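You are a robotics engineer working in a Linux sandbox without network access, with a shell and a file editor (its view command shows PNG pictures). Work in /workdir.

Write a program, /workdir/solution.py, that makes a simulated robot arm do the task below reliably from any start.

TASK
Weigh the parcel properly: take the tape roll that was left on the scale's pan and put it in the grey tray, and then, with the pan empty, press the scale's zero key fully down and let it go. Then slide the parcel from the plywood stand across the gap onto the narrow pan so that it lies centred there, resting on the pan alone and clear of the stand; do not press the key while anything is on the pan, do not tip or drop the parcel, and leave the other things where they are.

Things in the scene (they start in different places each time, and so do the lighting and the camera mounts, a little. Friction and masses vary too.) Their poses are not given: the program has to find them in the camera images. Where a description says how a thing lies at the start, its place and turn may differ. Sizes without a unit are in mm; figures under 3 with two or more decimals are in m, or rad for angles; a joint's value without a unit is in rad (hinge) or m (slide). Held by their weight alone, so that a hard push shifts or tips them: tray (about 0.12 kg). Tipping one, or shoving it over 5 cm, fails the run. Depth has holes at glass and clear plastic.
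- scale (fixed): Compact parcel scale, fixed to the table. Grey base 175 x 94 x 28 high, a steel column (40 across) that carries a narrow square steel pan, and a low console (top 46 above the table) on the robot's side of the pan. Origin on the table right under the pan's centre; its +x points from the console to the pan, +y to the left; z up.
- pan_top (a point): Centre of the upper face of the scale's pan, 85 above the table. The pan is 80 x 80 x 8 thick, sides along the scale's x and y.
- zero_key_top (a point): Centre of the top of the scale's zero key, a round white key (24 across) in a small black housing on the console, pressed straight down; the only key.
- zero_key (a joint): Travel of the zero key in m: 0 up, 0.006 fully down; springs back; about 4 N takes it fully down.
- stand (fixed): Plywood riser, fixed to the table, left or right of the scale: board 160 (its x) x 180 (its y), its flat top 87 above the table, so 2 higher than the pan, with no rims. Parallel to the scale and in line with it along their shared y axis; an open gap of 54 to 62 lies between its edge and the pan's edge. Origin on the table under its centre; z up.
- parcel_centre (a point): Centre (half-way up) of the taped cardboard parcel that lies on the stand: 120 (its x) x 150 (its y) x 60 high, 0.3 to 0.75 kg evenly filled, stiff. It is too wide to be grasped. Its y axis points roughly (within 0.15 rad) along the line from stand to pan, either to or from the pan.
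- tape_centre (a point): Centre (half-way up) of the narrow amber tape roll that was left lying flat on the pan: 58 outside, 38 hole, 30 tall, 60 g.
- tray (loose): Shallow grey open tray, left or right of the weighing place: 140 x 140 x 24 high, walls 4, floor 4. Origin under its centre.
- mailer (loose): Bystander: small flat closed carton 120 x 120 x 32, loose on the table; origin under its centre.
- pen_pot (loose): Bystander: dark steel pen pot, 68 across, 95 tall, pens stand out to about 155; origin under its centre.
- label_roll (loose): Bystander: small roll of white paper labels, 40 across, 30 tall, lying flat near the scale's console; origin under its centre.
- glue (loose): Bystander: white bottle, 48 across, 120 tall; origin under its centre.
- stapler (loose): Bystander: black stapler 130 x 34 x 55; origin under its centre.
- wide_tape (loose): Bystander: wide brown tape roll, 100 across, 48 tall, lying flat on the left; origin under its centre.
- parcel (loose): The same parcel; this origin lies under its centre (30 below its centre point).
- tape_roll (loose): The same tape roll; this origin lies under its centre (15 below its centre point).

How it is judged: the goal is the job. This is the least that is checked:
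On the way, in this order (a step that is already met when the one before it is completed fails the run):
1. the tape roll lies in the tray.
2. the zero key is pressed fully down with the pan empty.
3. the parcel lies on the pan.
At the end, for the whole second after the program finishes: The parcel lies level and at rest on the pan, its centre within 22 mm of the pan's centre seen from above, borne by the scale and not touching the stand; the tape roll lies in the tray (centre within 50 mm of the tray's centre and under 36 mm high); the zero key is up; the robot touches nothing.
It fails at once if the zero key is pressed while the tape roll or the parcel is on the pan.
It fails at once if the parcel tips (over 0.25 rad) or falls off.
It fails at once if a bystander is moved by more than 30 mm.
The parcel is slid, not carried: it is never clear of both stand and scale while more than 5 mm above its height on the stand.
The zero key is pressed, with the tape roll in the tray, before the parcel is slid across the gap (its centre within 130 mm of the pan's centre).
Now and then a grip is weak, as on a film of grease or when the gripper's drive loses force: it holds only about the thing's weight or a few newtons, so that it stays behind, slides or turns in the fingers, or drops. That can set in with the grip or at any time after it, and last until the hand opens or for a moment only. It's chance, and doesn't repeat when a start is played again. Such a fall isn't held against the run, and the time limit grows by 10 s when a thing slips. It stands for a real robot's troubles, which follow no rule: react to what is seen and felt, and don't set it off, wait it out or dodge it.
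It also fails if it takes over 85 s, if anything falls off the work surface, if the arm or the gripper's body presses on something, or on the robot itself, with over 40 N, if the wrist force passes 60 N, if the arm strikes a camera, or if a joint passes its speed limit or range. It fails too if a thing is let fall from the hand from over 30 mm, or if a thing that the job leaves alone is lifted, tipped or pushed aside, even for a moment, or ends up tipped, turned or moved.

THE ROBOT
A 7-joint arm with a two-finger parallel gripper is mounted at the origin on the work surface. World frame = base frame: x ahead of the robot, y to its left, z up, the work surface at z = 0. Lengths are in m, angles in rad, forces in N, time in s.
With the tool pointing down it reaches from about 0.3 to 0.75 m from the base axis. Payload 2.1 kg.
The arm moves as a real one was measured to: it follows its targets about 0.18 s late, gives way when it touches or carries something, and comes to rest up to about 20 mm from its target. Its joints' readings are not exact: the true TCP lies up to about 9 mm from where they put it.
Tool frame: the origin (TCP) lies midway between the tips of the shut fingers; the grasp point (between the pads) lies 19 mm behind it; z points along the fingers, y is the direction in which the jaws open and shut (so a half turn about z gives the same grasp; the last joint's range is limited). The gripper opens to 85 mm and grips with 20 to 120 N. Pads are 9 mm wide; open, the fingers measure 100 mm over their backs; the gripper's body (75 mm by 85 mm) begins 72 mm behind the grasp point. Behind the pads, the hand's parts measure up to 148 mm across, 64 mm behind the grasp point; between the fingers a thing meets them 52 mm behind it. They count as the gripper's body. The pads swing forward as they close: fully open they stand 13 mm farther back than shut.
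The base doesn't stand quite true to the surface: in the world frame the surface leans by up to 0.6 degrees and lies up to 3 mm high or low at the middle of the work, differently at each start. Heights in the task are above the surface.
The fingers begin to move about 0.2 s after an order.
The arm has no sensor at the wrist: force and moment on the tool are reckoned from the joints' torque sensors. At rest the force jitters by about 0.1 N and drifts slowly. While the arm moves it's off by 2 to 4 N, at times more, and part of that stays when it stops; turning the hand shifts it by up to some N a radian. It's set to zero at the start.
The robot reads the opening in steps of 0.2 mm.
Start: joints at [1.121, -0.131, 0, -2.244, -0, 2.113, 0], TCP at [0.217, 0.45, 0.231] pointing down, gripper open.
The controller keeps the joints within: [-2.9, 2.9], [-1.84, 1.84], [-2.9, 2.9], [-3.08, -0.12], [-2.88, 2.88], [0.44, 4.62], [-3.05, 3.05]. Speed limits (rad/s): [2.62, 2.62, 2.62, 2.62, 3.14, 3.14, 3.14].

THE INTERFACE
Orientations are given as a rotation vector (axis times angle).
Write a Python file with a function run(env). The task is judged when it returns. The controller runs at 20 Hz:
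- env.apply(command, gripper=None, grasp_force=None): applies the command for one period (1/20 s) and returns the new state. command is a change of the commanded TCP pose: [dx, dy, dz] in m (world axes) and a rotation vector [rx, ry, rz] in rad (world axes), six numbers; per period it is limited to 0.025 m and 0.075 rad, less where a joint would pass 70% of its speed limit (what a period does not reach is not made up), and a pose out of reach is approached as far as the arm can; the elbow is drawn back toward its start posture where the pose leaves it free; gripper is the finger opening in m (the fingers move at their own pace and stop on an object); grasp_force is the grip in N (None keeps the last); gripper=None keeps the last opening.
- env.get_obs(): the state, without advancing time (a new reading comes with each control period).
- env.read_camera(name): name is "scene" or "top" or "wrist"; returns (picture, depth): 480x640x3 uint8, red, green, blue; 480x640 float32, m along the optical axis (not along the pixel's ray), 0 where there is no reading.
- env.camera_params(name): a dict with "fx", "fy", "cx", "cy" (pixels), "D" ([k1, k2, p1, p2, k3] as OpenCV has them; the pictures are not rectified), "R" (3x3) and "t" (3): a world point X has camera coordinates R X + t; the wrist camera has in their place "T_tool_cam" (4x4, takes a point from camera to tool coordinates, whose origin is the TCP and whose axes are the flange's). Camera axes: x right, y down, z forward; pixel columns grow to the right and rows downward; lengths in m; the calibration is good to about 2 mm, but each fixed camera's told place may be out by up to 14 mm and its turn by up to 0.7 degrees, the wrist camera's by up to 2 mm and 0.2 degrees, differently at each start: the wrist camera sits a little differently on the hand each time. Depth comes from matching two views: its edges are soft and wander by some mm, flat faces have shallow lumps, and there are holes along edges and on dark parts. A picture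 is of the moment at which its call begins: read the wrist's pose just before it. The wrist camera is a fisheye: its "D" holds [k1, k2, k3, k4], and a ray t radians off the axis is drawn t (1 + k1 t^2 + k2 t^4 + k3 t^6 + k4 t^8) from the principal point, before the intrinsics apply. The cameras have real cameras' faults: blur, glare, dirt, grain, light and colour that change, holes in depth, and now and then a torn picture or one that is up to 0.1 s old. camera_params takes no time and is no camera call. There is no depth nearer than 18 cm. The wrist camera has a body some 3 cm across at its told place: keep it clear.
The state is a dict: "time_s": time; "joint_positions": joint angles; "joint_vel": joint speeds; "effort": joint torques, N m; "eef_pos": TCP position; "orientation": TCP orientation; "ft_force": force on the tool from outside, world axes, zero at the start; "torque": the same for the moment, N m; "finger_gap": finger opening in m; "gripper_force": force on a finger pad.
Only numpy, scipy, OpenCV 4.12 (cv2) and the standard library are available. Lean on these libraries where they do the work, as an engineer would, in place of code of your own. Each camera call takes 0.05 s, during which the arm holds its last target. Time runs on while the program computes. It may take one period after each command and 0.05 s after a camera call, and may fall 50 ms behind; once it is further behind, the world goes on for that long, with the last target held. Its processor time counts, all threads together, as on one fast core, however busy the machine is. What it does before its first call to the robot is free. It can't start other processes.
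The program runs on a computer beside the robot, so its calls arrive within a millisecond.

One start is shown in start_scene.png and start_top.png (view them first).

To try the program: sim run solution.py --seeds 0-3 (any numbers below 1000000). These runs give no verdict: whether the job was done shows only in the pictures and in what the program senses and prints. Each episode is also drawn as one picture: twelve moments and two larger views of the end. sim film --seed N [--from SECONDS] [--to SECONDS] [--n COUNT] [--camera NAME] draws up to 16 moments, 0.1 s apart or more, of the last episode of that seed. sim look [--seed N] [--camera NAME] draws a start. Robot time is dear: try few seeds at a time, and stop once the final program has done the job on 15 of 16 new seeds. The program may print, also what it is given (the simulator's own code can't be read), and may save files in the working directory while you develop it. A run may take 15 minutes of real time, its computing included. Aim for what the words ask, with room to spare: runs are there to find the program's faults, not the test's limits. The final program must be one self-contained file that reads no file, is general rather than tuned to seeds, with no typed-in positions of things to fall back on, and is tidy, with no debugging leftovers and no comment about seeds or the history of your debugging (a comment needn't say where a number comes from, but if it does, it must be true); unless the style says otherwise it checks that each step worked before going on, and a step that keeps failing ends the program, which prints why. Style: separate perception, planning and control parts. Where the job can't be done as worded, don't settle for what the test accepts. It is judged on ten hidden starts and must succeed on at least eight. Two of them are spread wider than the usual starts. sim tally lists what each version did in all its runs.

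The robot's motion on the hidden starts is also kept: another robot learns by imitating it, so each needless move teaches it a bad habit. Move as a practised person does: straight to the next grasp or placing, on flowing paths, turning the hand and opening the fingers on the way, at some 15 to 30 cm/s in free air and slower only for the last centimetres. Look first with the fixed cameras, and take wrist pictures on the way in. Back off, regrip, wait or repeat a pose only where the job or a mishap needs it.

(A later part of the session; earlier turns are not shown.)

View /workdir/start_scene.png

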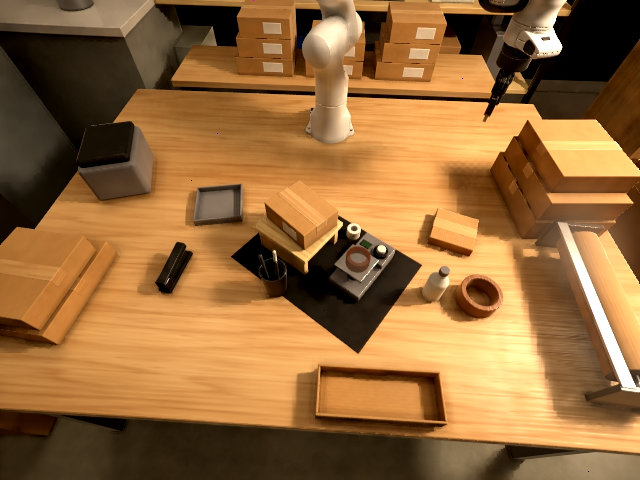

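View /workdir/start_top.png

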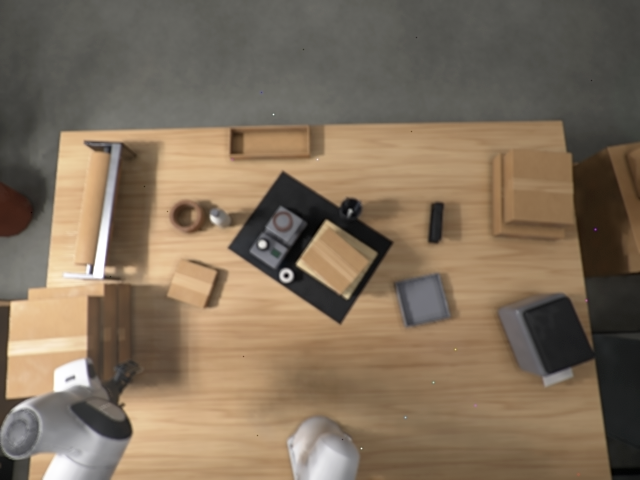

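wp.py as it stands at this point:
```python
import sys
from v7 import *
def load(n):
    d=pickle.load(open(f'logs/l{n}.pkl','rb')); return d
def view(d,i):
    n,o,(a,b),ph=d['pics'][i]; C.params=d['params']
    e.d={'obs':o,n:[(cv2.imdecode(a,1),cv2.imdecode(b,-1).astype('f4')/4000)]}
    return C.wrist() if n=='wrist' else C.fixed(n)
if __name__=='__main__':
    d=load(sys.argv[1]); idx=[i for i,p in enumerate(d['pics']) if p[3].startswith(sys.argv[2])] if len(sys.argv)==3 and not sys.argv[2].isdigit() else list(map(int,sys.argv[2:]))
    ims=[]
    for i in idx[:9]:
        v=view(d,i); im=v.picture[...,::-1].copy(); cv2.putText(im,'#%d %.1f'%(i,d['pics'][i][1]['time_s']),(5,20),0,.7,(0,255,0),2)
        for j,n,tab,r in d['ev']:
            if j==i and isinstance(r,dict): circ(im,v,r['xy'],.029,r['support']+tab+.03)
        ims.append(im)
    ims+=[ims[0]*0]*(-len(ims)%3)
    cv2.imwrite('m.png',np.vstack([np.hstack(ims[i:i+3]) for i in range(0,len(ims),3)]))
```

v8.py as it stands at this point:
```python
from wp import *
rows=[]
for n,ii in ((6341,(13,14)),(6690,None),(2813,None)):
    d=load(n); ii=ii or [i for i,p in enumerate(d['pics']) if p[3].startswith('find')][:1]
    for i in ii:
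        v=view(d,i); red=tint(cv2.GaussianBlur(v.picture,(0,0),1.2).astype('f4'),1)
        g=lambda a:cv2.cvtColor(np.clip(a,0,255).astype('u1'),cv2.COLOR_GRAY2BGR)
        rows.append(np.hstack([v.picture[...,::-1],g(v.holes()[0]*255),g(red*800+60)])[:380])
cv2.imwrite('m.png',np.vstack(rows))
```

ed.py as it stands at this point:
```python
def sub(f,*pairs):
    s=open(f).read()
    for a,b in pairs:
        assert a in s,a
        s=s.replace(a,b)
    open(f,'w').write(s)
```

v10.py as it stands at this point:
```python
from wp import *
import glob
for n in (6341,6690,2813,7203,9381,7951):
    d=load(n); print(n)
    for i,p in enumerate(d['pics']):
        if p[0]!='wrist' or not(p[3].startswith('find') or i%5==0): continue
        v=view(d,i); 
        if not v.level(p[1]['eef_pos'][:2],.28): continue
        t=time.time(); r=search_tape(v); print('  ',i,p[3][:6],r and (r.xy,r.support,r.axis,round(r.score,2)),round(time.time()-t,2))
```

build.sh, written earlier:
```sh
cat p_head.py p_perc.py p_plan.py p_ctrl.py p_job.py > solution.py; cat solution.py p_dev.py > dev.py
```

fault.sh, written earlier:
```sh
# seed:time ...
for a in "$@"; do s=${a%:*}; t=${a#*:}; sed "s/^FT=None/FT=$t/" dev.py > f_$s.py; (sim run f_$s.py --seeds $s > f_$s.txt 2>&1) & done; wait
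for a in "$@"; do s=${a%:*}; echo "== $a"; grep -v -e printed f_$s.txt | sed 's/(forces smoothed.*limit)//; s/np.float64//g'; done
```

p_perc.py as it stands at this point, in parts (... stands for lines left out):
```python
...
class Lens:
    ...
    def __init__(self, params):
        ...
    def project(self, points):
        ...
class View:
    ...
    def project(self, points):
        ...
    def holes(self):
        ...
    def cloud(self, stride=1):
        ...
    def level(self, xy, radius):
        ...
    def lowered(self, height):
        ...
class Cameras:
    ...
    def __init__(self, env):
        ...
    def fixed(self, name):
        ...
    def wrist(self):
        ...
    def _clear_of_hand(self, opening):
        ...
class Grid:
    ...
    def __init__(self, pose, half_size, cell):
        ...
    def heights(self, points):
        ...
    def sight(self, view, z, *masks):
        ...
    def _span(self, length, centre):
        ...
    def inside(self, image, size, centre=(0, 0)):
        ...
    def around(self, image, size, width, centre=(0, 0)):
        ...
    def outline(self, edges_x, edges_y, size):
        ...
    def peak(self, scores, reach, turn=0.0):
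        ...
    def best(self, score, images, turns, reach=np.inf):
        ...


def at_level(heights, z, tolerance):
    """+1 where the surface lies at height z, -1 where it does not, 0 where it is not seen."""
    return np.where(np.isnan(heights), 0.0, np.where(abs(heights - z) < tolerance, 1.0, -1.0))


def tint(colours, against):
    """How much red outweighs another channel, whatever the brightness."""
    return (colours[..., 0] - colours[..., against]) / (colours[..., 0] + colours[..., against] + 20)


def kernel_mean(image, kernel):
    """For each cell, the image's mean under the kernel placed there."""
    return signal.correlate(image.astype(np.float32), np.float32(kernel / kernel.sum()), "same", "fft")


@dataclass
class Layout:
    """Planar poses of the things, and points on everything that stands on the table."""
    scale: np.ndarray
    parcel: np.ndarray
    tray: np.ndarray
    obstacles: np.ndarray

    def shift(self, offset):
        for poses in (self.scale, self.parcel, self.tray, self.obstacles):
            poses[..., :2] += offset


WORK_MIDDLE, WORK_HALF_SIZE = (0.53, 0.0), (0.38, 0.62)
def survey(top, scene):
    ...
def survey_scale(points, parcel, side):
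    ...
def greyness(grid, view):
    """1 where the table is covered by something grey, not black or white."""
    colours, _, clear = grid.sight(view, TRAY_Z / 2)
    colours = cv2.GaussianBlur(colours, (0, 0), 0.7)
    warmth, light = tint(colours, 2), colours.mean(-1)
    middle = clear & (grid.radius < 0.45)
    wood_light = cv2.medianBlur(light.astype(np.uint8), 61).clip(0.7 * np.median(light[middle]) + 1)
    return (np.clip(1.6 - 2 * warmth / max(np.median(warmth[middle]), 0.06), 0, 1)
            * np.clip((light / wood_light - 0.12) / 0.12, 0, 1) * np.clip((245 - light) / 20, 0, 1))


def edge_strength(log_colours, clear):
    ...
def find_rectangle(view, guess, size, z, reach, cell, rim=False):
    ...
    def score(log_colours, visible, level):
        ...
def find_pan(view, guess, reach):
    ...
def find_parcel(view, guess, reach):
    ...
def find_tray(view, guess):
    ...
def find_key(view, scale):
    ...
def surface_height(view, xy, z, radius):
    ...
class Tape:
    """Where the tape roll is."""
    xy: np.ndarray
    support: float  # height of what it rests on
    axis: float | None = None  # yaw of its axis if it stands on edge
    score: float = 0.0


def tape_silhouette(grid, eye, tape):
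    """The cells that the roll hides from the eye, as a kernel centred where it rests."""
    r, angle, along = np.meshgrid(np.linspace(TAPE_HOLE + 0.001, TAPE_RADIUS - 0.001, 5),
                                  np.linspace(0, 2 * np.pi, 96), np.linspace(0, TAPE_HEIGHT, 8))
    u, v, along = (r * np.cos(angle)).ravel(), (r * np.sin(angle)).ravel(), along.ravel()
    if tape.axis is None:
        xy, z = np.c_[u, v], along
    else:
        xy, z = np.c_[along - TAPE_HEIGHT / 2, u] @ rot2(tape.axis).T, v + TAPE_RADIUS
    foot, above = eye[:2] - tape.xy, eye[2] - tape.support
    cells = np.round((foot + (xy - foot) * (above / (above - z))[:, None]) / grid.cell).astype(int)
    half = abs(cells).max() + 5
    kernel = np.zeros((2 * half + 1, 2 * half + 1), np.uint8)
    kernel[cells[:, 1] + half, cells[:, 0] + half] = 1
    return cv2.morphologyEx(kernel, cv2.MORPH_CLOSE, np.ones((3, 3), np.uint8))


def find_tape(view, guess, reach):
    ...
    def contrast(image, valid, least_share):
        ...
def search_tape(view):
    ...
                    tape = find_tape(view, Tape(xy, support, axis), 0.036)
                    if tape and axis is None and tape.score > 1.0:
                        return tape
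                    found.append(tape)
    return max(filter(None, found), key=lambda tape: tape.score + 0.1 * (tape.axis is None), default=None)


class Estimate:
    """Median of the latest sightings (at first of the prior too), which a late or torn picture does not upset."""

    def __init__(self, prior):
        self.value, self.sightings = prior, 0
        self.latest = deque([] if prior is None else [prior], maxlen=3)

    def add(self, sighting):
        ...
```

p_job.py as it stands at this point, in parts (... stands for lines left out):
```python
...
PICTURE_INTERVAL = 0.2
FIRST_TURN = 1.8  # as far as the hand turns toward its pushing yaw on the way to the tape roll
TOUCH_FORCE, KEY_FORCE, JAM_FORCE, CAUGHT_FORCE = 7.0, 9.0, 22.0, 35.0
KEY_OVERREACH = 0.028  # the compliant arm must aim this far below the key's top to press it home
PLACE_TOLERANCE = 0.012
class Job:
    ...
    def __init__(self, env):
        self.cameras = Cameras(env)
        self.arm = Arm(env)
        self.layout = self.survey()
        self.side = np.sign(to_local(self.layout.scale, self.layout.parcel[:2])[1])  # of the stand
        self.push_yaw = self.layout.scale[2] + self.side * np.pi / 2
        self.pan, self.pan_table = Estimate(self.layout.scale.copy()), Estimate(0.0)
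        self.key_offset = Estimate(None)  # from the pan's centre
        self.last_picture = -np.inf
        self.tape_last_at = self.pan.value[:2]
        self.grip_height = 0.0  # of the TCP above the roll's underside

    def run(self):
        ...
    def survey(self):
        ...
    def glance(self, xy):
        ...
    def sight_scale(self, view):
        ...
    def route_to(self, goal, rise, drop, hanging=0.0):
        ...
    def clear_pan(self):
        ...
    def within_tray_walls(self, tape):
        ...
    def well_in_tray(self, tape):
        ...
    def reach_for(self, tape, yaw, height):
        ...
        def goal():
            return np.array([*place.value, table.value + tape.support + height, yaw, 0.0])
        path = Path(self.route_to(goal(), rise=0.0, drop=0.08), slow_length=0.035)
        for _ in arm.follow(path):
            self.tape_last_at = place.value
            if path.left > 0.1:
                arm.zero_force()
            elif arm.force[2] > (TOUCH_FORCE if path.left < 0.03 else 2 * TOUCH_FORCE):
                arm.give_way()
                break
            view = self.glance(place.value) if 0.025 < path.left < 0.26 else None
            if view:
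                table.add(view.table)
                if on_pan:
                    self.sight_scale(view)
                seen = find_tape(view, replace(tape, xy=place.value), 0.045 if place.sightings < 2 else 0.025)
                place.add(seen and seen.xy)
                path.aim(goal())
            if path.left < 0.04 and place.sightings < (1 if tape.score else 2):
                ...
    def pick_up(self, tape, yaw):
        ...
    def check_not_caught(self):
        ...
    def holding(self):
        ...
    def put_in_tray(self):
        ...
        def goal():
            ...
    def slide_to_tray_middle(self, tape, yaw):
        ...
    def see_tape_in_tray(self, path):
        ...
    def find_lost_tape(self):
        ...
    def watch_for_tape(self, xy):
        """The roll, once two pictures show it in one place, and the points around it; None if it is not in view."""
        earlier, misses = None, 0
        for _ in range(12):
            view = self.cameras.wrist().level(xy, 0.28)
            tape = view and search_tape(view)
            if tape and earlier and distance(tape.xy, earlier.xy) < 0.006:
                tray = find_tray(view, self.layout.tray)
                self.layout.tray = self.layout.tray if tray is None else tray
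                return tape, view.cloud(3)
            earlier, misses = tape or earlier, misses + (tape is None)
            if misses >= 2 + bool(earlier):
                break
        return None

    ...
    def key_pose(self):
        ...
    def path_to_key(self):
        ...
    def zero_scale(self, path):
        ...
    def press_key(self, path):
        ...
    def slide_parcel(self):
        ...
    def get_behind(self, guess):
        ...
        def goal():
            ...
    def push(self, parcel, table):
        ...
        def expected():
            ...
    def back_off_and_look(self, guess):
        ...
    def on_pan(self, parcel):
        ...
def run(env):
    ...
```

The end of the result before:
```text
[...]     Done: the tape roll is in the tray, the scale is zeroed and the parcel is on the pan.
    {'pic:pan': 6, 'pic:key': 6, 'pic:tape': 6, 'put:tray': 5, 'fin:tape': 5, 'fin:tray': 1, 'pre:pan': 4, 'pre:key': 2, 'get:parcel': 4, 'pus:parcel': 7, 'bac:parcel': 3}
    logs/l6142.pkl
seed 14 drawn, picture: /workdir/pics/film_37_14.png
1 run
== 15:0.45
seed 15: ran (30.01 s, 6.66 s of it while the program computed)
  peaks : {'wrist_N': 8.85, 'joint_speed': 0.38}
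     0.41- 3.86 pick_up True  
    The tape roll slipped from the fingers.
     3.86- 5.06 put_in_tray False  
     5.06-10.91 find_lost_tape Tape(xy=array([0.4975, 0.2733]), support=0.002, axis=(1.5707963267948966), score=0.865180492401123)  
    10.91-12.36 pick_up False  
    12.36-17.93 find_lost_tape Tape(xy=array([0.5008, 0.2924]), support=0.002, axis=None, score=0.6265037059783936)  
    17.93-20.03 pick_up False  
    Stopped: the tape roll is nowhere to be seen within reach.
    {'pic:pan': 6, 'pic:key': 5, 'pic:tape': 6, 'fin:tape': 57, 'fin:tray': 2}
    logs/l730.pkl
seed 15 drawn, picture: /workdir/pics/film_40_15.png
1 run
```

```bash
cd /workdir; python3 wp.py 730 find_lost; cp m.png m2.png; python3 - <<'E'
import cv2,numpy as np
ims=[cv2.imread(f'pics/{n}.png')[675:] for n in ('film_39_11','film_38_12','film_37_14','film_40_15')]
cv2.imwrite('m.png',cv2.resize(np.vstack([np.hstack(ims[:2]),np.hstack(ims[2:])]),None,fx=.8,fy=.8,interpolation=3))
E
```

View /workdir/m.png

View /workdir/m2.png

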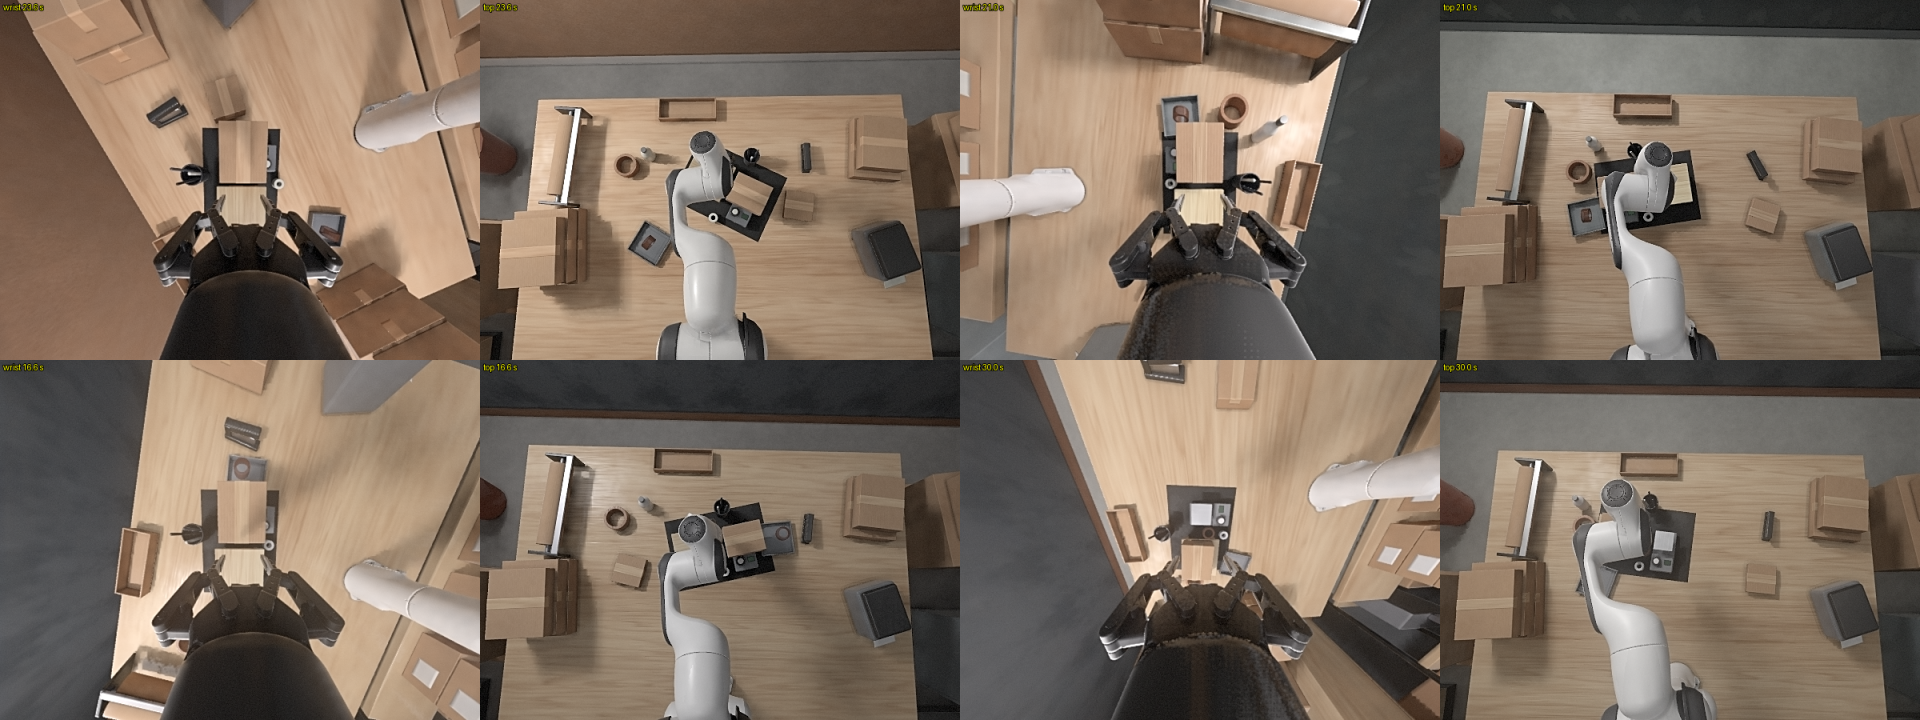

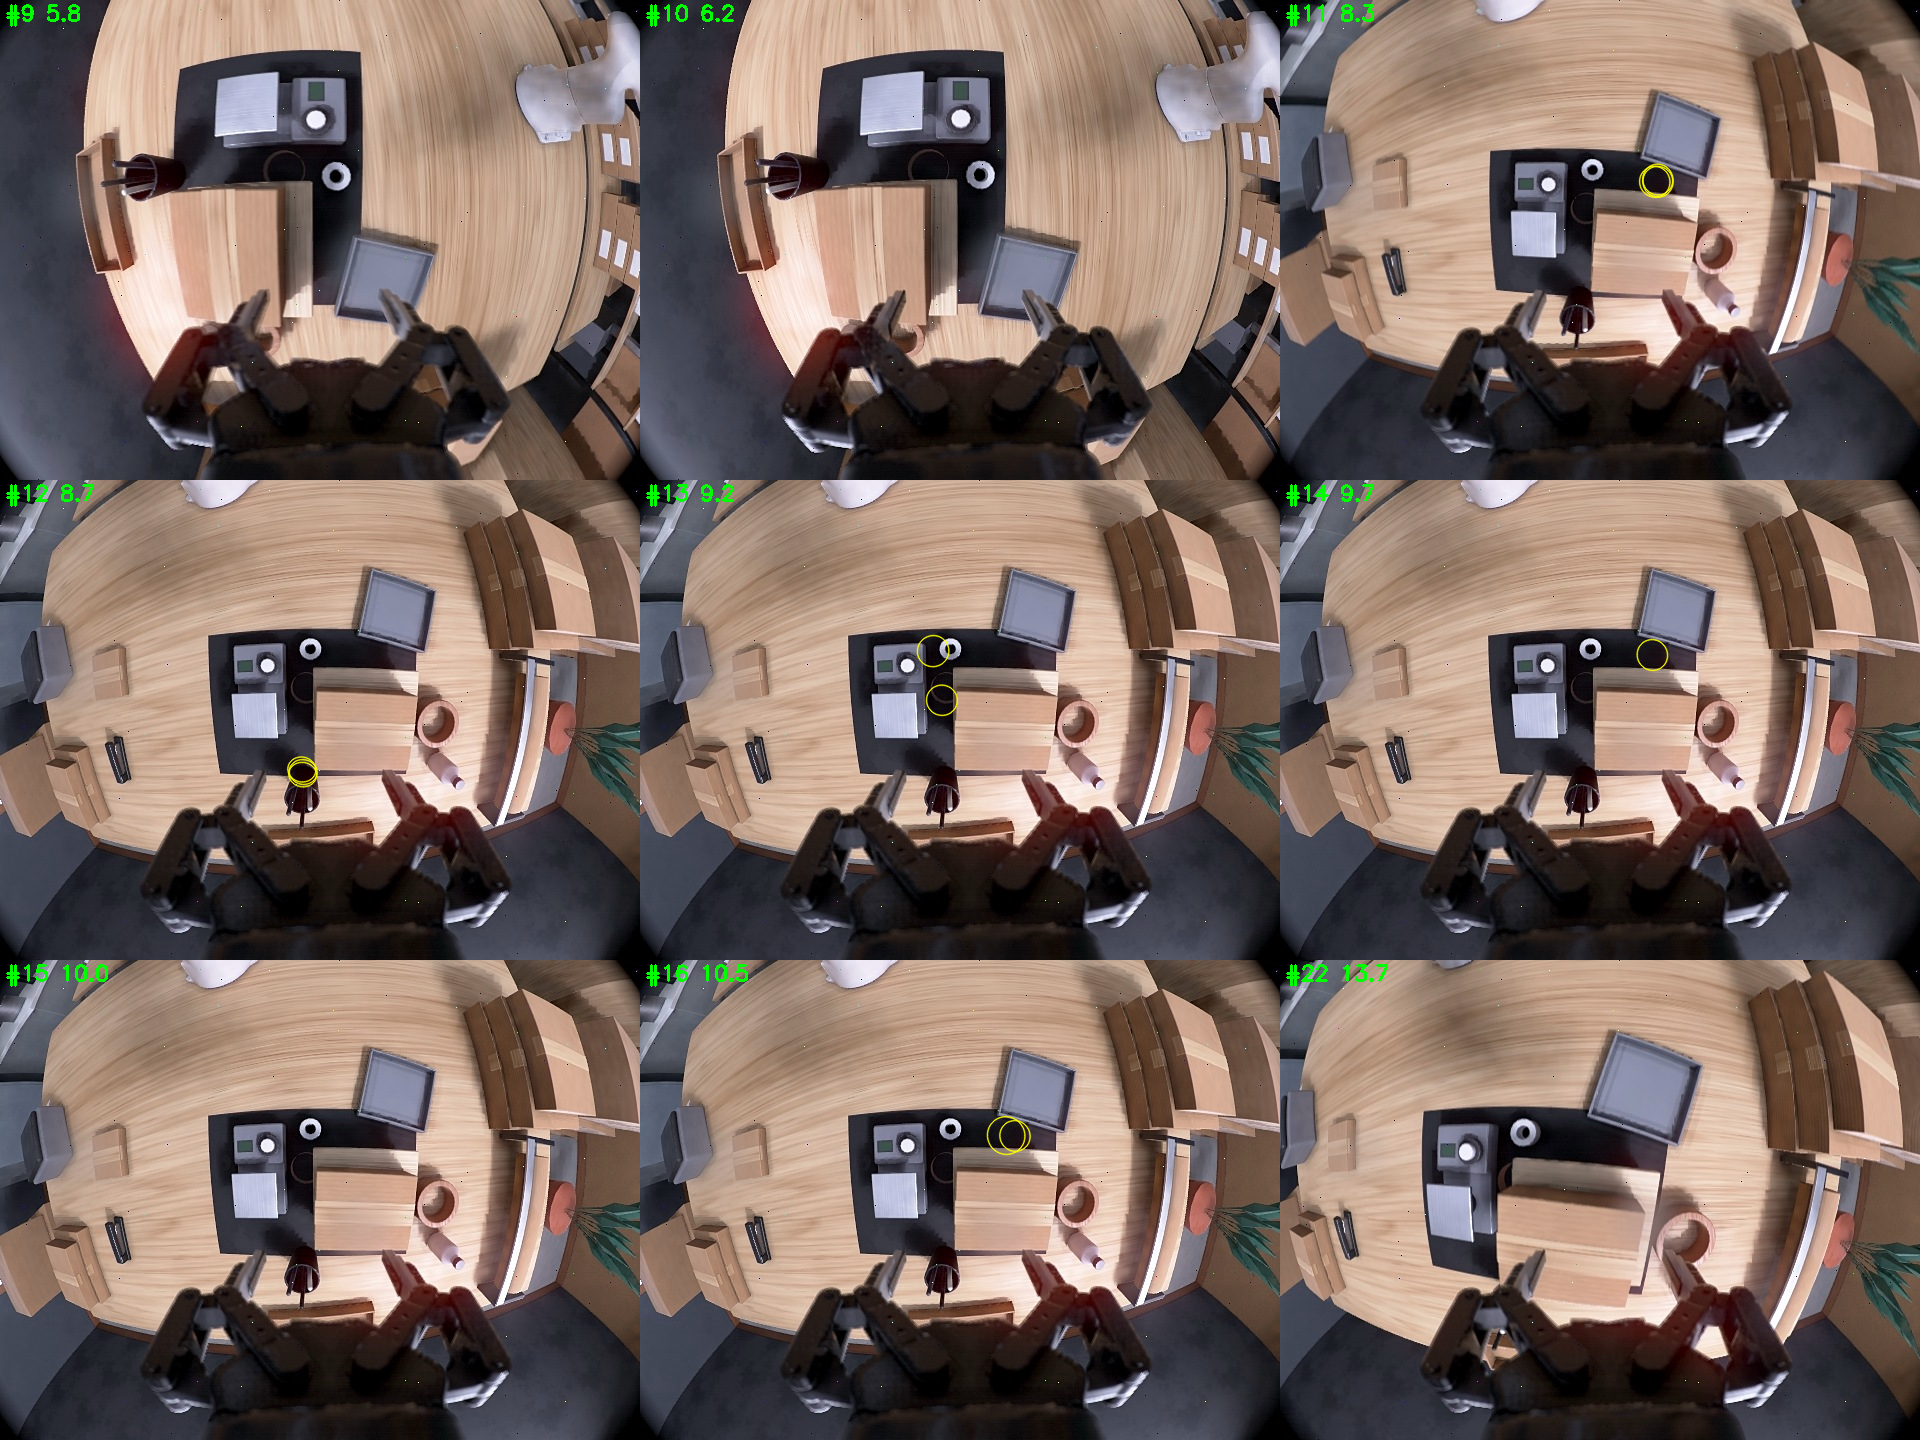

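```bash
cd /workdir; cat > v8.py <<'E'
from wp import *
rows=[]
d=load(730); print([(i,p[3][:4]) for i,p in enumerate(d['pics'])][20:])
n=len(d['pics'])
for i in (9,10,11,14,n-3,n-1):
        v=view(d,i); v.level((.53,.15),.28); G=Grid((.53,.15,0),.1,.0007); col,h,cl,ho,te=G.sight(v,.015,*v.holes()); red=tint(cv2.GaussianBlur(col,(0,0),2),1)
        g=lambda a:cv2.cvtColor(np.clip(a,0,255).astype('u1'),cv2.COLOR_GRAY2BGR)
        rows.append(np.vstack([np.clip(col[...,::-1]*2.5,0,255).astype('u1'),g(np.nan_to_num(h*1500+60)),g(red*1000+60)]))
cv2.imwrite('m.png',np.hstack(rows))
E
python3 v8.py
```

View /workdir/m.png

```text
[(20, 'pick'), (21, 'pick'), (22, 'find'), (23, 'find'), (24, 'find'), (25, 'find'), (26, 'find'), (27, 'find'), (28, 'find'), (29, 'find'), (30, 'find'), (31, 'find'), (32, 'pick'), (33, 'pick'), (34, 'pick'), (35, 'pick'), (36, 'pick'), (37, 'find'), (38, 'find'), (39, 'find'), (40, 'find'), (41, 'find'), (42, 'find'), (43, 'find'), (44, 'find'), (45, 'find'), (46, 'find'), (47, 'find'), (48, 'find'), (49, 'find'), (50, 'find'), (51, 'find'), (52, 'find'), (53, 'find'), (54, 'find'), (55, 'find'), (56, 'find')]
```

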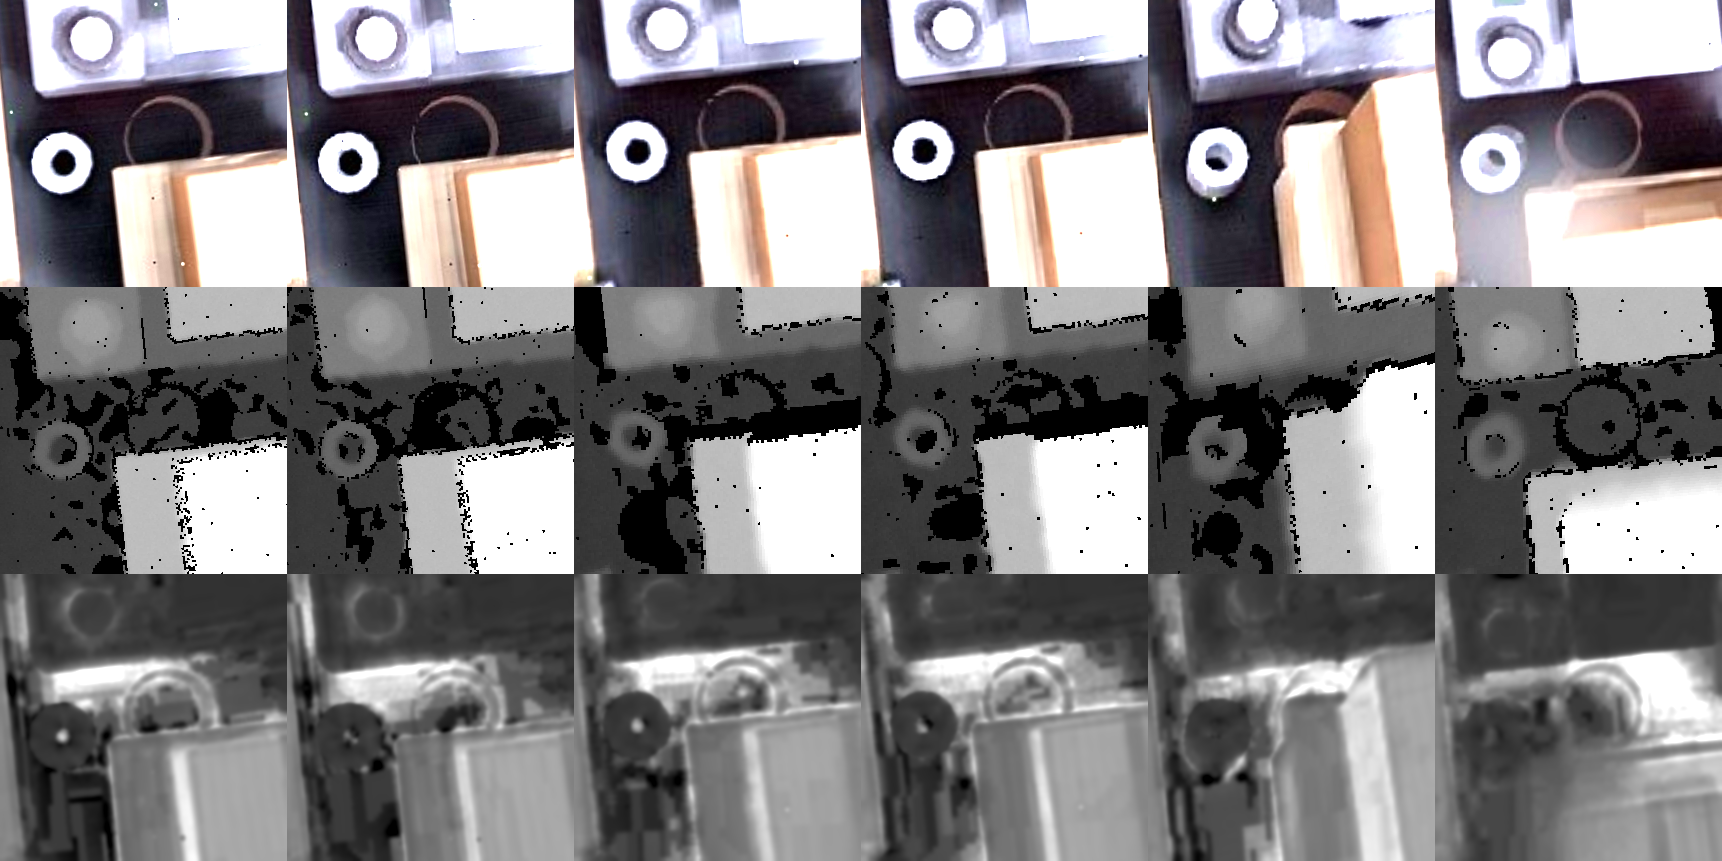

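```bash
cd /workdir; python3 - <<'E'
from ed import sub
s=open('p_perc.py').read()
a=s.index("def tape_silhouette"); b=s.index("class Estimate")
s=s[:a]+'''def tape_silhouette(cell, eye, tape, inner_radius):
    """The cells that the roll hides from the eye, as a kernel centred where it rests."""
    r, angle, along = np.meshgrid(np.arange(TAPE_RADIUS - cell / 2, inner_radius, -cell),
                                  np.linspace(0, 2 * np.pi, 96), np.linspace(0, TAPE_HEIGHT, 10))
    u, v, along = (r * np.cos(angle)).ravel(), (r * np.sin(angle)).ravel(), along.ravel()
    if tape.axis is None:
        xy, z = np.c_[u, v], along
    else:
        xy, z = np.c_[along - TAPE_HEIGHT / 2, u] @ rot2(tape.axis).T, v + TAPE_RADIUS
    foot, above = eye[:2] - tape.xy, eye[2] - tape.support
    cells = np.round((foot + (xy - foot) * (above / (above - z))[:, None]) / cell).astype(int)
    half = abs(cells).max() + 5
    kernel = np.zeros((2 * half + 1, 2 * half + 1), np.uint8)
    kernel[cells[:, 1] + half, cells[:, 0] + half] = 1
    return cv2.morphologyEx(kernel, cv2.MORPH_CLOSE, np.ones((3, 3), np.uint8))


def amber(colours):
    red, green, blue = np.moveaxis(colours, -1, 0)
    return np.clip((red - (green + blue) / 2) / (red + green + 60), -0.05, 0.33)


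def find_tape(view, guess, reach):
    """The roll near the guess, or None. It is more amber than its ground and leaves a hole in depth."""
    grid = Grid((*guess.xy, 0), reach + 0.07, 0.002)
    colours, heights, clear, holes, telling = grid.sight(view, guess.support, *view.holes())
    in_front = heights > guess.support + 2 * TAPE_RADIUS + 0.005
    open_view = ~ndimage.binary_dilation(ndimage.binary_opening(in_front))

    def match(inner_radius):
        body = tape_silhouette(grid.cell, view.origin, guess, inner_radius)
        border = cv2.dilate(body, np.ones((9, 9), np.uint8)) - cv2.dilate(body, np.ones((3, 3), np.uint8))

        def contrast(image, valid, least_share):
            shares = [np.maximum(kernel_mean(valid, kernel), 0.01) for kernel in (body, border)]
            means = [kernel_mean(image * valid, kernel) / share for kernel, share in zip((body, border), shares)]
            return (means[0] - means[1]) * (np.minimum(*shares) > least_share)
        colour, hole = contrast(amber(colours), clear & open_view, 0.55), contrast(holes, telling & open_view, 0.3)
        return grid.peak((colour > 0.012) * (hole + np.minimum(6 * colour, 0.4 + colour)), reach)

    # A roll that has turned over may show little more than its outer wall.
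    inner_radii = (TAPE_HOLE, TAPE_RADIUS - 0.003) if guess.axis is None else (TAPE_HOLE,)
    pose, value = max(map(match, inner_radii), key=lambda item: item[1])
    ground = heights[(np.linalg.norm(grid.xy - pose[:2], axis=-1) < TAPE_RADIUS + 0.01) & open_view]
    resting = np.sum(abs(ground - guess.support) < 0.008) > 0.2 * np.isfinite(ground).sum()
    sure = value > (0.6 if guess.axis is None else 0.95)  # a shadow in depth can pass for a roll on edge
    return Tape(pose[:2], guess.support, guess.axis, value) if sure and resting else None


def tape_candidates(view, count=6):
    """Guesses at the roll: amber patches without depth, at each height at which something lies there."""
    tinted = amber(cv2.GaussianBlur(view.picture, (0, 0), 1.5).astype(np.float32))
    tinted = cv2.morphologyEx(tinted, cv2.MORPH_TOPHAT, np.ones((41, 41), np.uint8))
    holes = view.holes()[0]
    wide_holes = cv2.dilate(cv2.morphologyEx(holes, cv2.MORPH_OPEN, np.ones((55, 55))), np.ones((25, 25)))
    likely = cv2.GaussianBlur((holes > wide_holes) * np.clip(tinted - 0.02, 0, 0.06), (0, 0), 12)
    rays = view.lens.rays @ view.R.T.astype(np.float32)
    slopes = rays[..., :2] / np.maximum(-rays[..., 2:], 0.1)
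    likely[np.linalg.norm(slopes, axis=-1) > 1.4] = 0
    for _ in range(count):
        column, row = cv2.minMaxLoc(likely)[3]
        cv2.circle(likely, (column, row), 30, 0, -1)
        for support in (TRAY_FLOOR / 2, BASE_Z, CONSOLE_Z, PAN_Z, PARCEL_Z):
            xy = view.origin[:2] + slopes[row, column] * (view.origin[2] - support - TAPE_HEIGHT / 2)
            ground = Grid((*xy, 0), 0.05, 0.005).sight(view, support)[1]
            if REACH[0] < np.hypot(*xy) < REACH[1] and np.mean(abs(ground - support) < 0.008) > 0.08:
                yield from (Tape(xy, support, axis) for axis in (None, *np.arange(0, np.pi, np.pi / 6)))


def search_tape(view, dark_spots):
    """The roll anywhere in view and within reach, flat or on edge, or None. Dark spots get a closer look."""
    best = None
    for guess in (*tape_candidates(view), *(Tape(xy, TRAY_FLOOR / 2) for xy in dark_spots)):
        tape = find_tape(view, guess, 0.036)
        if tape and tape.axis is None and tape.score > 1.1:
            return tape
        if tape and (best is None or tape.score > best.score):
            best = tape
    return best


'''+s[b:]
open('p_perc.py','w').write(s)
sub('p_perc.py',('''def tint(colours, against):
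    """How much red outweighs another channel, whatever the brightness."""
    return (colours[..., 0] - colours[..., against]) / (colours[..., 0] + colours[..., against] + 20)


''',''),("warmth, light = tint(colours, 2), colours.mean(-1)","red, blue, light = colours[..., 0], colours[..., 2], colours.mean(-1)\n    warmth = (red - blue) / (red + blue + 20)"))
sub('p_job.py',("search_tape(view)","search_tape(view, gap)"),("        earlier, misses = None, 0\n","        gap = to_world(self.pan.value, [(x, self.side * (SCALE_SIZE[1] / 2 + TAPE_RADIUS)) for x in (-0.05, 0, 0.05)])\n        earlier, misses = None, 0\n"))
E
sh build.sh; cat > v10.py <<'E'
from wp import *
for n in (730,6341,6142,76,7003,6690,2813,7203):
    d=load(n); print(n); pan=d['pan']; side=np.sign(to_local(pan,d['layout']['parcel'][:2])[1]); gap=to_world(pan,[(x,side*.076) for x in (-.05,0,.05)]); k=0
    for i,p in enumerate(d['pics']):
        if p[0]!='wrist' or not(p[3].startswith('find') or i%12==5): continue
        if n==730 and i%2==0 and i>12: continue
        v=view(d,i); 
        if not v.level(p[1]['eef_pos'][:2],.28): continue
        t=time.time(); r=search_tape(v,gap); print('  ',i,p[3][:6],r and (r.xy,r.support,r.axis and round(float(r.axis),1),round(r.score,2)),round(time.time()-t,2))
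E
OMP_NUM_THREADS=1 python3 v10.py
```

```text
730
   5 pick_u (array([0.746, 0.129]), 0.002, 1.0, 1.05) 0.48
   9 find_l (array([0.804, 0.088]), 0.002, None, 0.86) 1.17
   10 find_l (array([0.547, 0.15 ]), 0.002, None, 0.74) 1.05
   11 find_l (array([0.767, 0.118]), 0.002, None, 0.72) 1.25
   12 find_l (array([0.715, 0.111]), 0.002, 2.6, 1.01) 0.98
   13 find_l (array([0.75 , 0.118]), 0.002, 1.6, 1.03) 0.93
   15 find_l (array([0.792, 0.11 ]), 0.002, 1.0, 1.02) 0.83
   17 pick_u (array([0.501, 0.281]), 0.002, None, 0.62) 1.03
   23 find_l (array([0.533, 0.135]), 0.002, 0.5, 0.96) 0.57
   25 find_l (array([0.73 , 0.119]), 0.002, np.float64(0.0), 1.1) 0.4
   27 find_l None 0.1
   29 find_l None 0.43
   31 find_l (array([0.544, 0.141]), 0.002, None, 0.94) 0.36
   37 find_l (array([0.524, 0.143]), 0.002, 0.5, 1.03) 0.59
   39 find_l (array([0.719, 0.118]), 0.002, None, 0.74) 0.22
   41 find_l (array([0.519, 0.287]), 0.002, 1.0, 1.0) 0.22
   43 find_l (array([0.73 , 0.123]), 0.002, 1.6, 1.04) 0.22
   45 find_l (array([0.542, 0.141]), 0.002, None, 0.96) 0.23
   47 find_l (array([0.544, 0.139]), 0.002, None, 0.81) 0.23
   49 find_l (array([0.544, 0.139]), 0.002, None, 0.65) 0.49
   51 find_l (array([0.8  , 0.061]), 0.002, 1.0, 0.98) 0.38
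   53 find_l (array([0.544, 0.139]), 0.002, None, 0.79) 0.32
   55 find_l (array([0.546, 0.145]), 0.002, None, 0.75) 0.1
6341
   5 pick_u (array([0.682, 0.068]), 0.085, None, 1.24) 0.18
   12 find_l (array([0.438, 0.486]), 0.002, None, 0.94) 0.21
   13 find_l (array([0.437, 0.486]), 0.002, None, 0.91) 0.17
   17 slide_ (array([0.442, 0.496]), 0.002, None, 1.29) 0.24
   29 get_be None 0.95
   41 back_o (array([0.416, 0.441]), 0.002, None, 1.36) 0.07
6142
   5 pick_u (array([ 0.574, -0.111]), 0.085, None, 1.13) 0.31
   13 find_l (array([ 0.606, -0.307]), 0.002, None, 0.89) 0.65
   14 find_l (array([ 0.607, -0.306]), 0.002, None, 0.88) 0.31
   17 press_ (array([ 0.607, -0.308]), 0.002, None, 0.85) 0.56
   29 push (array([ 0.615, -0.311]), 0.002, None, 1.41) 0.28
76
   5 pick_u (array([0.546, 0.203]), 0.085, None, 1.31) 0.16
   12 find_l (array([0.496, 0.285]), 0.002, 1.6, 1.27) 0.95
   13 find_l (array([0.5  , 0.287]), 0.002, 2.1, 1.22) 1.23
   17 pick_u (array([0.498, 0.287]), 0.002, 2.1, 1.33) 1.24
   29 press_ (array([0.445, 0.342]), 0.002, 1.6, 1.46) 0.65
   41 push (array([0.434, 0.361]), 0.002, None, 1.33) 0.08
7003
   5 pick_u (array([ 0.53 , -0.122]), 0.085, None, 1.16) 0.16
   8 find_l (array([ 0.495, -0.033]), 0.002, 1.0, 1.31) 1.18
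   9 find_l (array([ 0.495, -0.034]), 0.002, 1.0, 1.36) 1.51
   17 put_in (array([0.45 , 0.101]), 0.002, 1.0, 1.04) 0.88
   29 get_be (array([0.33, 0.3 ]), 0.002, None, 1.16) 0.08
   41 back_o None 1.12
6690
   5 pick_u (array([ 0.573, -0.039]), 0.085, None, 1.14) 0.19
   10 find_l (array([0.185, 0.24 ]), 0.002, None, 1.15) 0.07
   17 put_in (array([0.187, 0.266]), 0.002, None, 1.01) 0.64
   29 press_ None 1.55
   41 push None 0.29
2813
   5 pick_u (array([ 0.693, -0.192]), 0.085, None, 1.17) 0.25
   8 find_l None 0.36
   17 put_in (array([0.462, 0.25 ]), 0.002, None, 1.01) 0.65
   29 get_be None 0.11
7203
   5 pick_u (array([0.55 , 0.049]), 0.085, None, 1.22) 0.07
   9 find_l (array([0.547, 0.048]), 0.085, None, 1.17) 0.14
   17 put_in None 0.7
   29 get_be None 0.92
```

```bash
cd /workdir; python3 - <<'E'
from ed import sub
s=open('p_perc.py').read()
a=s.index("def search_tape"); b=s.index("class Estimate")
s=s[:a]+'''def search_tape(view, layout, near):
    """The roll anywhere in view and within reach, flat or on edge, or None; the nearer to `near` the likelier."""
    in_gap = [to_world(layout.scale, (x, layout.side * (SCALE_SIZE[1] / 2 + TAPE_RADIUS))) for x in (-0.05, 0, 0.05)]
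    bystanders, found = layout.tall_bystanders(), []
    for guess in (*tape_candidates(view), *(Tape(xy, TRAY_FLOOR / 2) for xy in in_gap)):
        tape = find_tape(view, guess, 0.036)
        if tape:
            sight_line = np.linspace(tape.xy, view.origin[:2], 30)[:int(30 * 0.16 / view.origin[2])]
            if spatial.distance.cdist(sight_line, bystanders).min(initial=1) < 0.022:
                continue  # dark, thin things leave holes in depth too
            if tape.axis is None and tape.score > 1.1:
                return tape
            found.append(tape)
    return max(found, key=lambda tape: tape.score - distance(tape.xy, near) + 0.1 * (tape.axis is None), default=None)


'''+s[b:]
open('p_perc.py','w').write(s)
sub('p_perc.py',('''    def shift(self, offset):''','''    @property
    def side(self):
        """+1 if the stand is to the scale's left, -1 if to its right."""
        return np.sign(to_local(self.scale, self.parcel[:2])[1])

    def tall_bystanders(self):
        """Places (x, y) of what is tall and is neither scale, stand nor parcel."""
        x, y = (to_local(self.scale, self.obstacles[:, :2]) * (1, self.side)).T
        weighing_place = (x > -0.14) & (x < 0.10) & (y > -0.07) & (y < 0.31)
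        return self.obstacles[~weighing_place & (self.obstacles[:, 2] > 0.06), :2]

    def shift(self, offset):'''))
sub('p_job.py',("search_tape(view, gap)","search_tape(view, self.layout, self.tape_last_at)"),("        gap = to_world(self.pan.value, [(x, self.side * (SCALE_SIZE[1] / 2 + TAPE_RADIUS)) for x in (-0.05, 0, 0.05)])\n",""),
("np.sign(to_local(self.layout.scale, self.layout.parcel[:2])[1])  # of the stand","self.layout.side"),("place.sightings < (1 if tape.score else 2)","place.sightings < 2"))
sub('v10.py',("search_tape(v,gap)","search_tape(v,Layout(**d['layout']),(.53,.17))"),("(730,6341,6142,76,7003,6690,2813,7203)","(730,)"))
E
sh build.sh; OMP_NUM_THREADS=1 python3 v10.py;  sh fault.sh 15:0.45 16:0.9 17:0.2 18:1.3
```

```text
730
   5 pick_u None 0.47
   9 find_l (array([0.546, 0.147]), 0.002, None, 0.63) 0.94
   10 find_l (array([0.547, 0.15 ]), 0.002, None, 0.74) 0.9
   11 find_l None 1.12
   12 find_l None 0.91
   13 find_l None 1.06
   15 find_l None 0.9
   17 pick_u (array([0.501, 0.281]), 0.002, None, 0.62) 1.0
   23 find_l (array([0.533, 0.135]), 0.002, 0.5, 0.96) 0.6
   25 find_l (array([0.544, 0.137]), 0.002, None, 0.86) 0.34
   27 find_l None 0.09
   29 find_l None 0.39
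   31 find_l (array([0.544, 0.141]), 0.002, None, 0.94) 0.45
   37 find_l (array([0.524, 0.143]), 0.002, 0.5, 1.03) 0.59
   39 find_l None 0.27
   41 find_l (array([0.519, 0.287]), 0.002, 1.0, 1.0) 0.26
   43 find_l None 0.26
   45 find_l (array([0.542, 0.141]), 0.002, None, 0.96) 0.25
   47 find_l (array([0.544, 0.139]), 0.002, None, 0.81) 0.27
   49 find_l (array([0.544, 0.139]), 0.002, None, 0.65) 0.54
   51 find_l (array([0.544, 0.139]), 0.002, None, 0.85) 0.48
   53 find_l (array([0.544, 0.139]), 0.002, None, 0.79) 0.3
   55 find_l (array([0.546, 0.145]), 0.002, None, 0.75) 0.09
== 15:0.45
seed 15: ran (22.83 s, 1.13 s of it while the program computed)
  peaks : {'wrist_N': 14.86, 'joint_speed': 0.49}
     0.37- 3.72 pick_up True  
    The tape roll slipped from the fingers.
     3.72- 4.97 put_in_tray False  
     4.97- 6.49 find_lost_tape Tape(xy=array([0.5445, 0.1465]), support=0.002, axis=None, score=0.8984041213989258)  
     6.49-10.29 pick_up True  
    10.29-12.74 put_in_tray True  
    12.74-13.14 see_tape_in_tray True  
    13.14-15.44 press_key True sunk 0.0084 off 0.0015 
    15.44-17.79 get_behind (array([ 0.607 ,  0.2366, -0.134 ]), (0.007416370871291554))  
    17.79-20.19 push [ 0.5717  0.0608 -0.1198]  
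    20.19-21.29 back_off_and_look [ 0.5715  0.0588 -0.1198]  ('rel', array([-1.5139,  0.4831]), (-0.003))
    Done: the tape roll is in the tray, the scale is zeroed and the parcel is on the pan.
    {'pic:pan': 6, 'pic:key': 5, 'pic:tape': 11, 'fin:tape': 6, 'fin:tray': 1, 'put:tray': 2, 'see:tape': 1, 'pre:pan': 5, 'pre:key': 5, 'get:parcel': 4, 'pus:parcel': 6, 'bac:parcel': 3}
    logs/l730.pkl
seed 15 drawn, picture: /workdir/pics/film_41_15.png
1 run
== 16:0.9
seed 16: ran (23.12 s, 0.92 s of it while the program computed)
  peaks : {'wrist_N': 12.62, 'joint_speed': 0.42}
     0.78- 4.83 pick_up True  
    The tape roll slipped from the fingers.
     4.83- 6.53 put_in_tray False  
     6.53- 7.89 find_lost_tape Tape(xy=array([0.6592, 0.164 ]), support=0.002, axis=None, score=1.246946096420288)  
     7.89-10.29 pick_up True  
    10.29-12.74 put_in_tray True  
    12.74-13.14 see_tape_in_tray True  
    13.14-15.39 press_key True sunk 0.0105 off 0.0017 
    15.39-17.94 get_behind (array([ 0.5996, -0.1496, -0.258 ]), (0.009083562555831497))  
    17.94-20.59 push [ 0.6482  0.0439 -0.2779]  
    20.59-21.64 back_off_and_look [ 0.6496  0.0414 -0.2779]  ('rel', array([ 0.9937, -4.2813]), (0.005))
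    Done: the tape roll is in the tray, the scale is zeroed and the parcel is on the pan.
    {'pic:pan': 3, 'pic:key': 3, 'pic:tape': 8, 'put:tray': 10, 'fin:tape': 2, 'fin:tray': 1, 'see:tape': 1, 'pre:pan': 1, 'pre:key': 1, 'get:parcel': 4, 'pus:parcel': 7, 'bac:parcel': 3}
    logs/l9414.pkl
seed 16 drawn, picture: /workdir/pics/film_42_16.png
1 run
== 17:0.2
seed 17: ran (22.31 s, 1.01 s of it while the program computed)
  peaks : {'wrist_N': 14.01, 'joint_speed': 0.49}
     0.73- 4.63 pick_up True  
    The tape roll slipped from the fingers.
     4.63- 5.63 put_in_tray False  
     5.63- 6.80 find_lost_tape Tape(xy=array([ 0.5504, -0.1281]), support=0.085, axis=None, score=1.2504216432571411)  
     6.80- 8.85 pick_up True  
     8.85-11.90 put_in_tray True  
    11.90-12.30 see_tape_in_tray True  
    12.30-14.85 press_key True sunk 0.0091 off 0.0018 
    14.85-17.25 get_behind (array([ 0.6569,  0.0493, -0.417 ]), (0.010078579858575167))  
    17.25-19.75 push [ 0.5595 -0.1162 -0.4428]  
    19.75-20.85 back_off_and_look [ 0.5578 -0.1198 -0.4428]  ('rel', array([-1.2245, -1.3701]), (-0.003))
    Done: the tape roll is in the tray, the scale is zeroed and the parcel is on the pan.
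    {'pic:pan': 12, 'pic:key': 10, 'pic:tape': 12, 'fin:tape': 2, 'put:tray': 2, 'see:tape': 1, 'pre:pan': 5, 'pre:key': 5, 'get:parcel': 4, 'pus:parcel': 7, 'bac:parcel': 3}
    logs/l7716.pkl
seed 17 drawn, picture: /workdir/pics/film_44_17.png
1 run
== 18:1.3
seed 18: ran (22.8 s, 0.95 s of it while the program computed)
  peaks : {'wrist_N': 16.36, 'joint_speed': 0.38}
     0.66- 4.66 pick_up True  
    The tape roll slipped from the fingers.
     4.66- 6.71 put_in_tray False  
     6.71- 7.82 find_lost_tape Tape(xy=array([0.479 , 0.2902]), support=0.002, axis=None, score=1.0988560914993286)  
     7.82- 9.72 pick_up True  
     9.72-11.62 put_in_tray True  
    11.62-12.02 see_tape_in_tray True  
    12.02-15.22 press_key True sunk 0.0114 off 0.0002 
    15.22-17.62 get_behind (array([0.5441, 0.0638, 0.1   ]), (0.00928795836684397))  
    17.62-20.27 push [ 0.5372 -0.1414  0.0443]  
    20.27-21.32 back_off_and_look [ 0.5374 -0.1454  0.0443]  ('rel', array([-0.1974, -1.3788]), (0.001))
    Done: the tape roll is in the tray, the scale is zeroed and the parcel is on the pan.
    {'pic:pan': 6, 'pic:key': 5, 'pic:tape': 11, 'fin:tape': 5, 'fin:tray': 1, 'put:tray': 1, 'see:tape': 1, 'pre:pan': 4, 'pre:key': 4, 'get:parcel': 4, 'pus:parcel': 8, 'bac:parcel': 3}
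    logs/l6226.pkl
seed 18 drawn, picture: /workdir/pics/film_43_18.png
1 run
```

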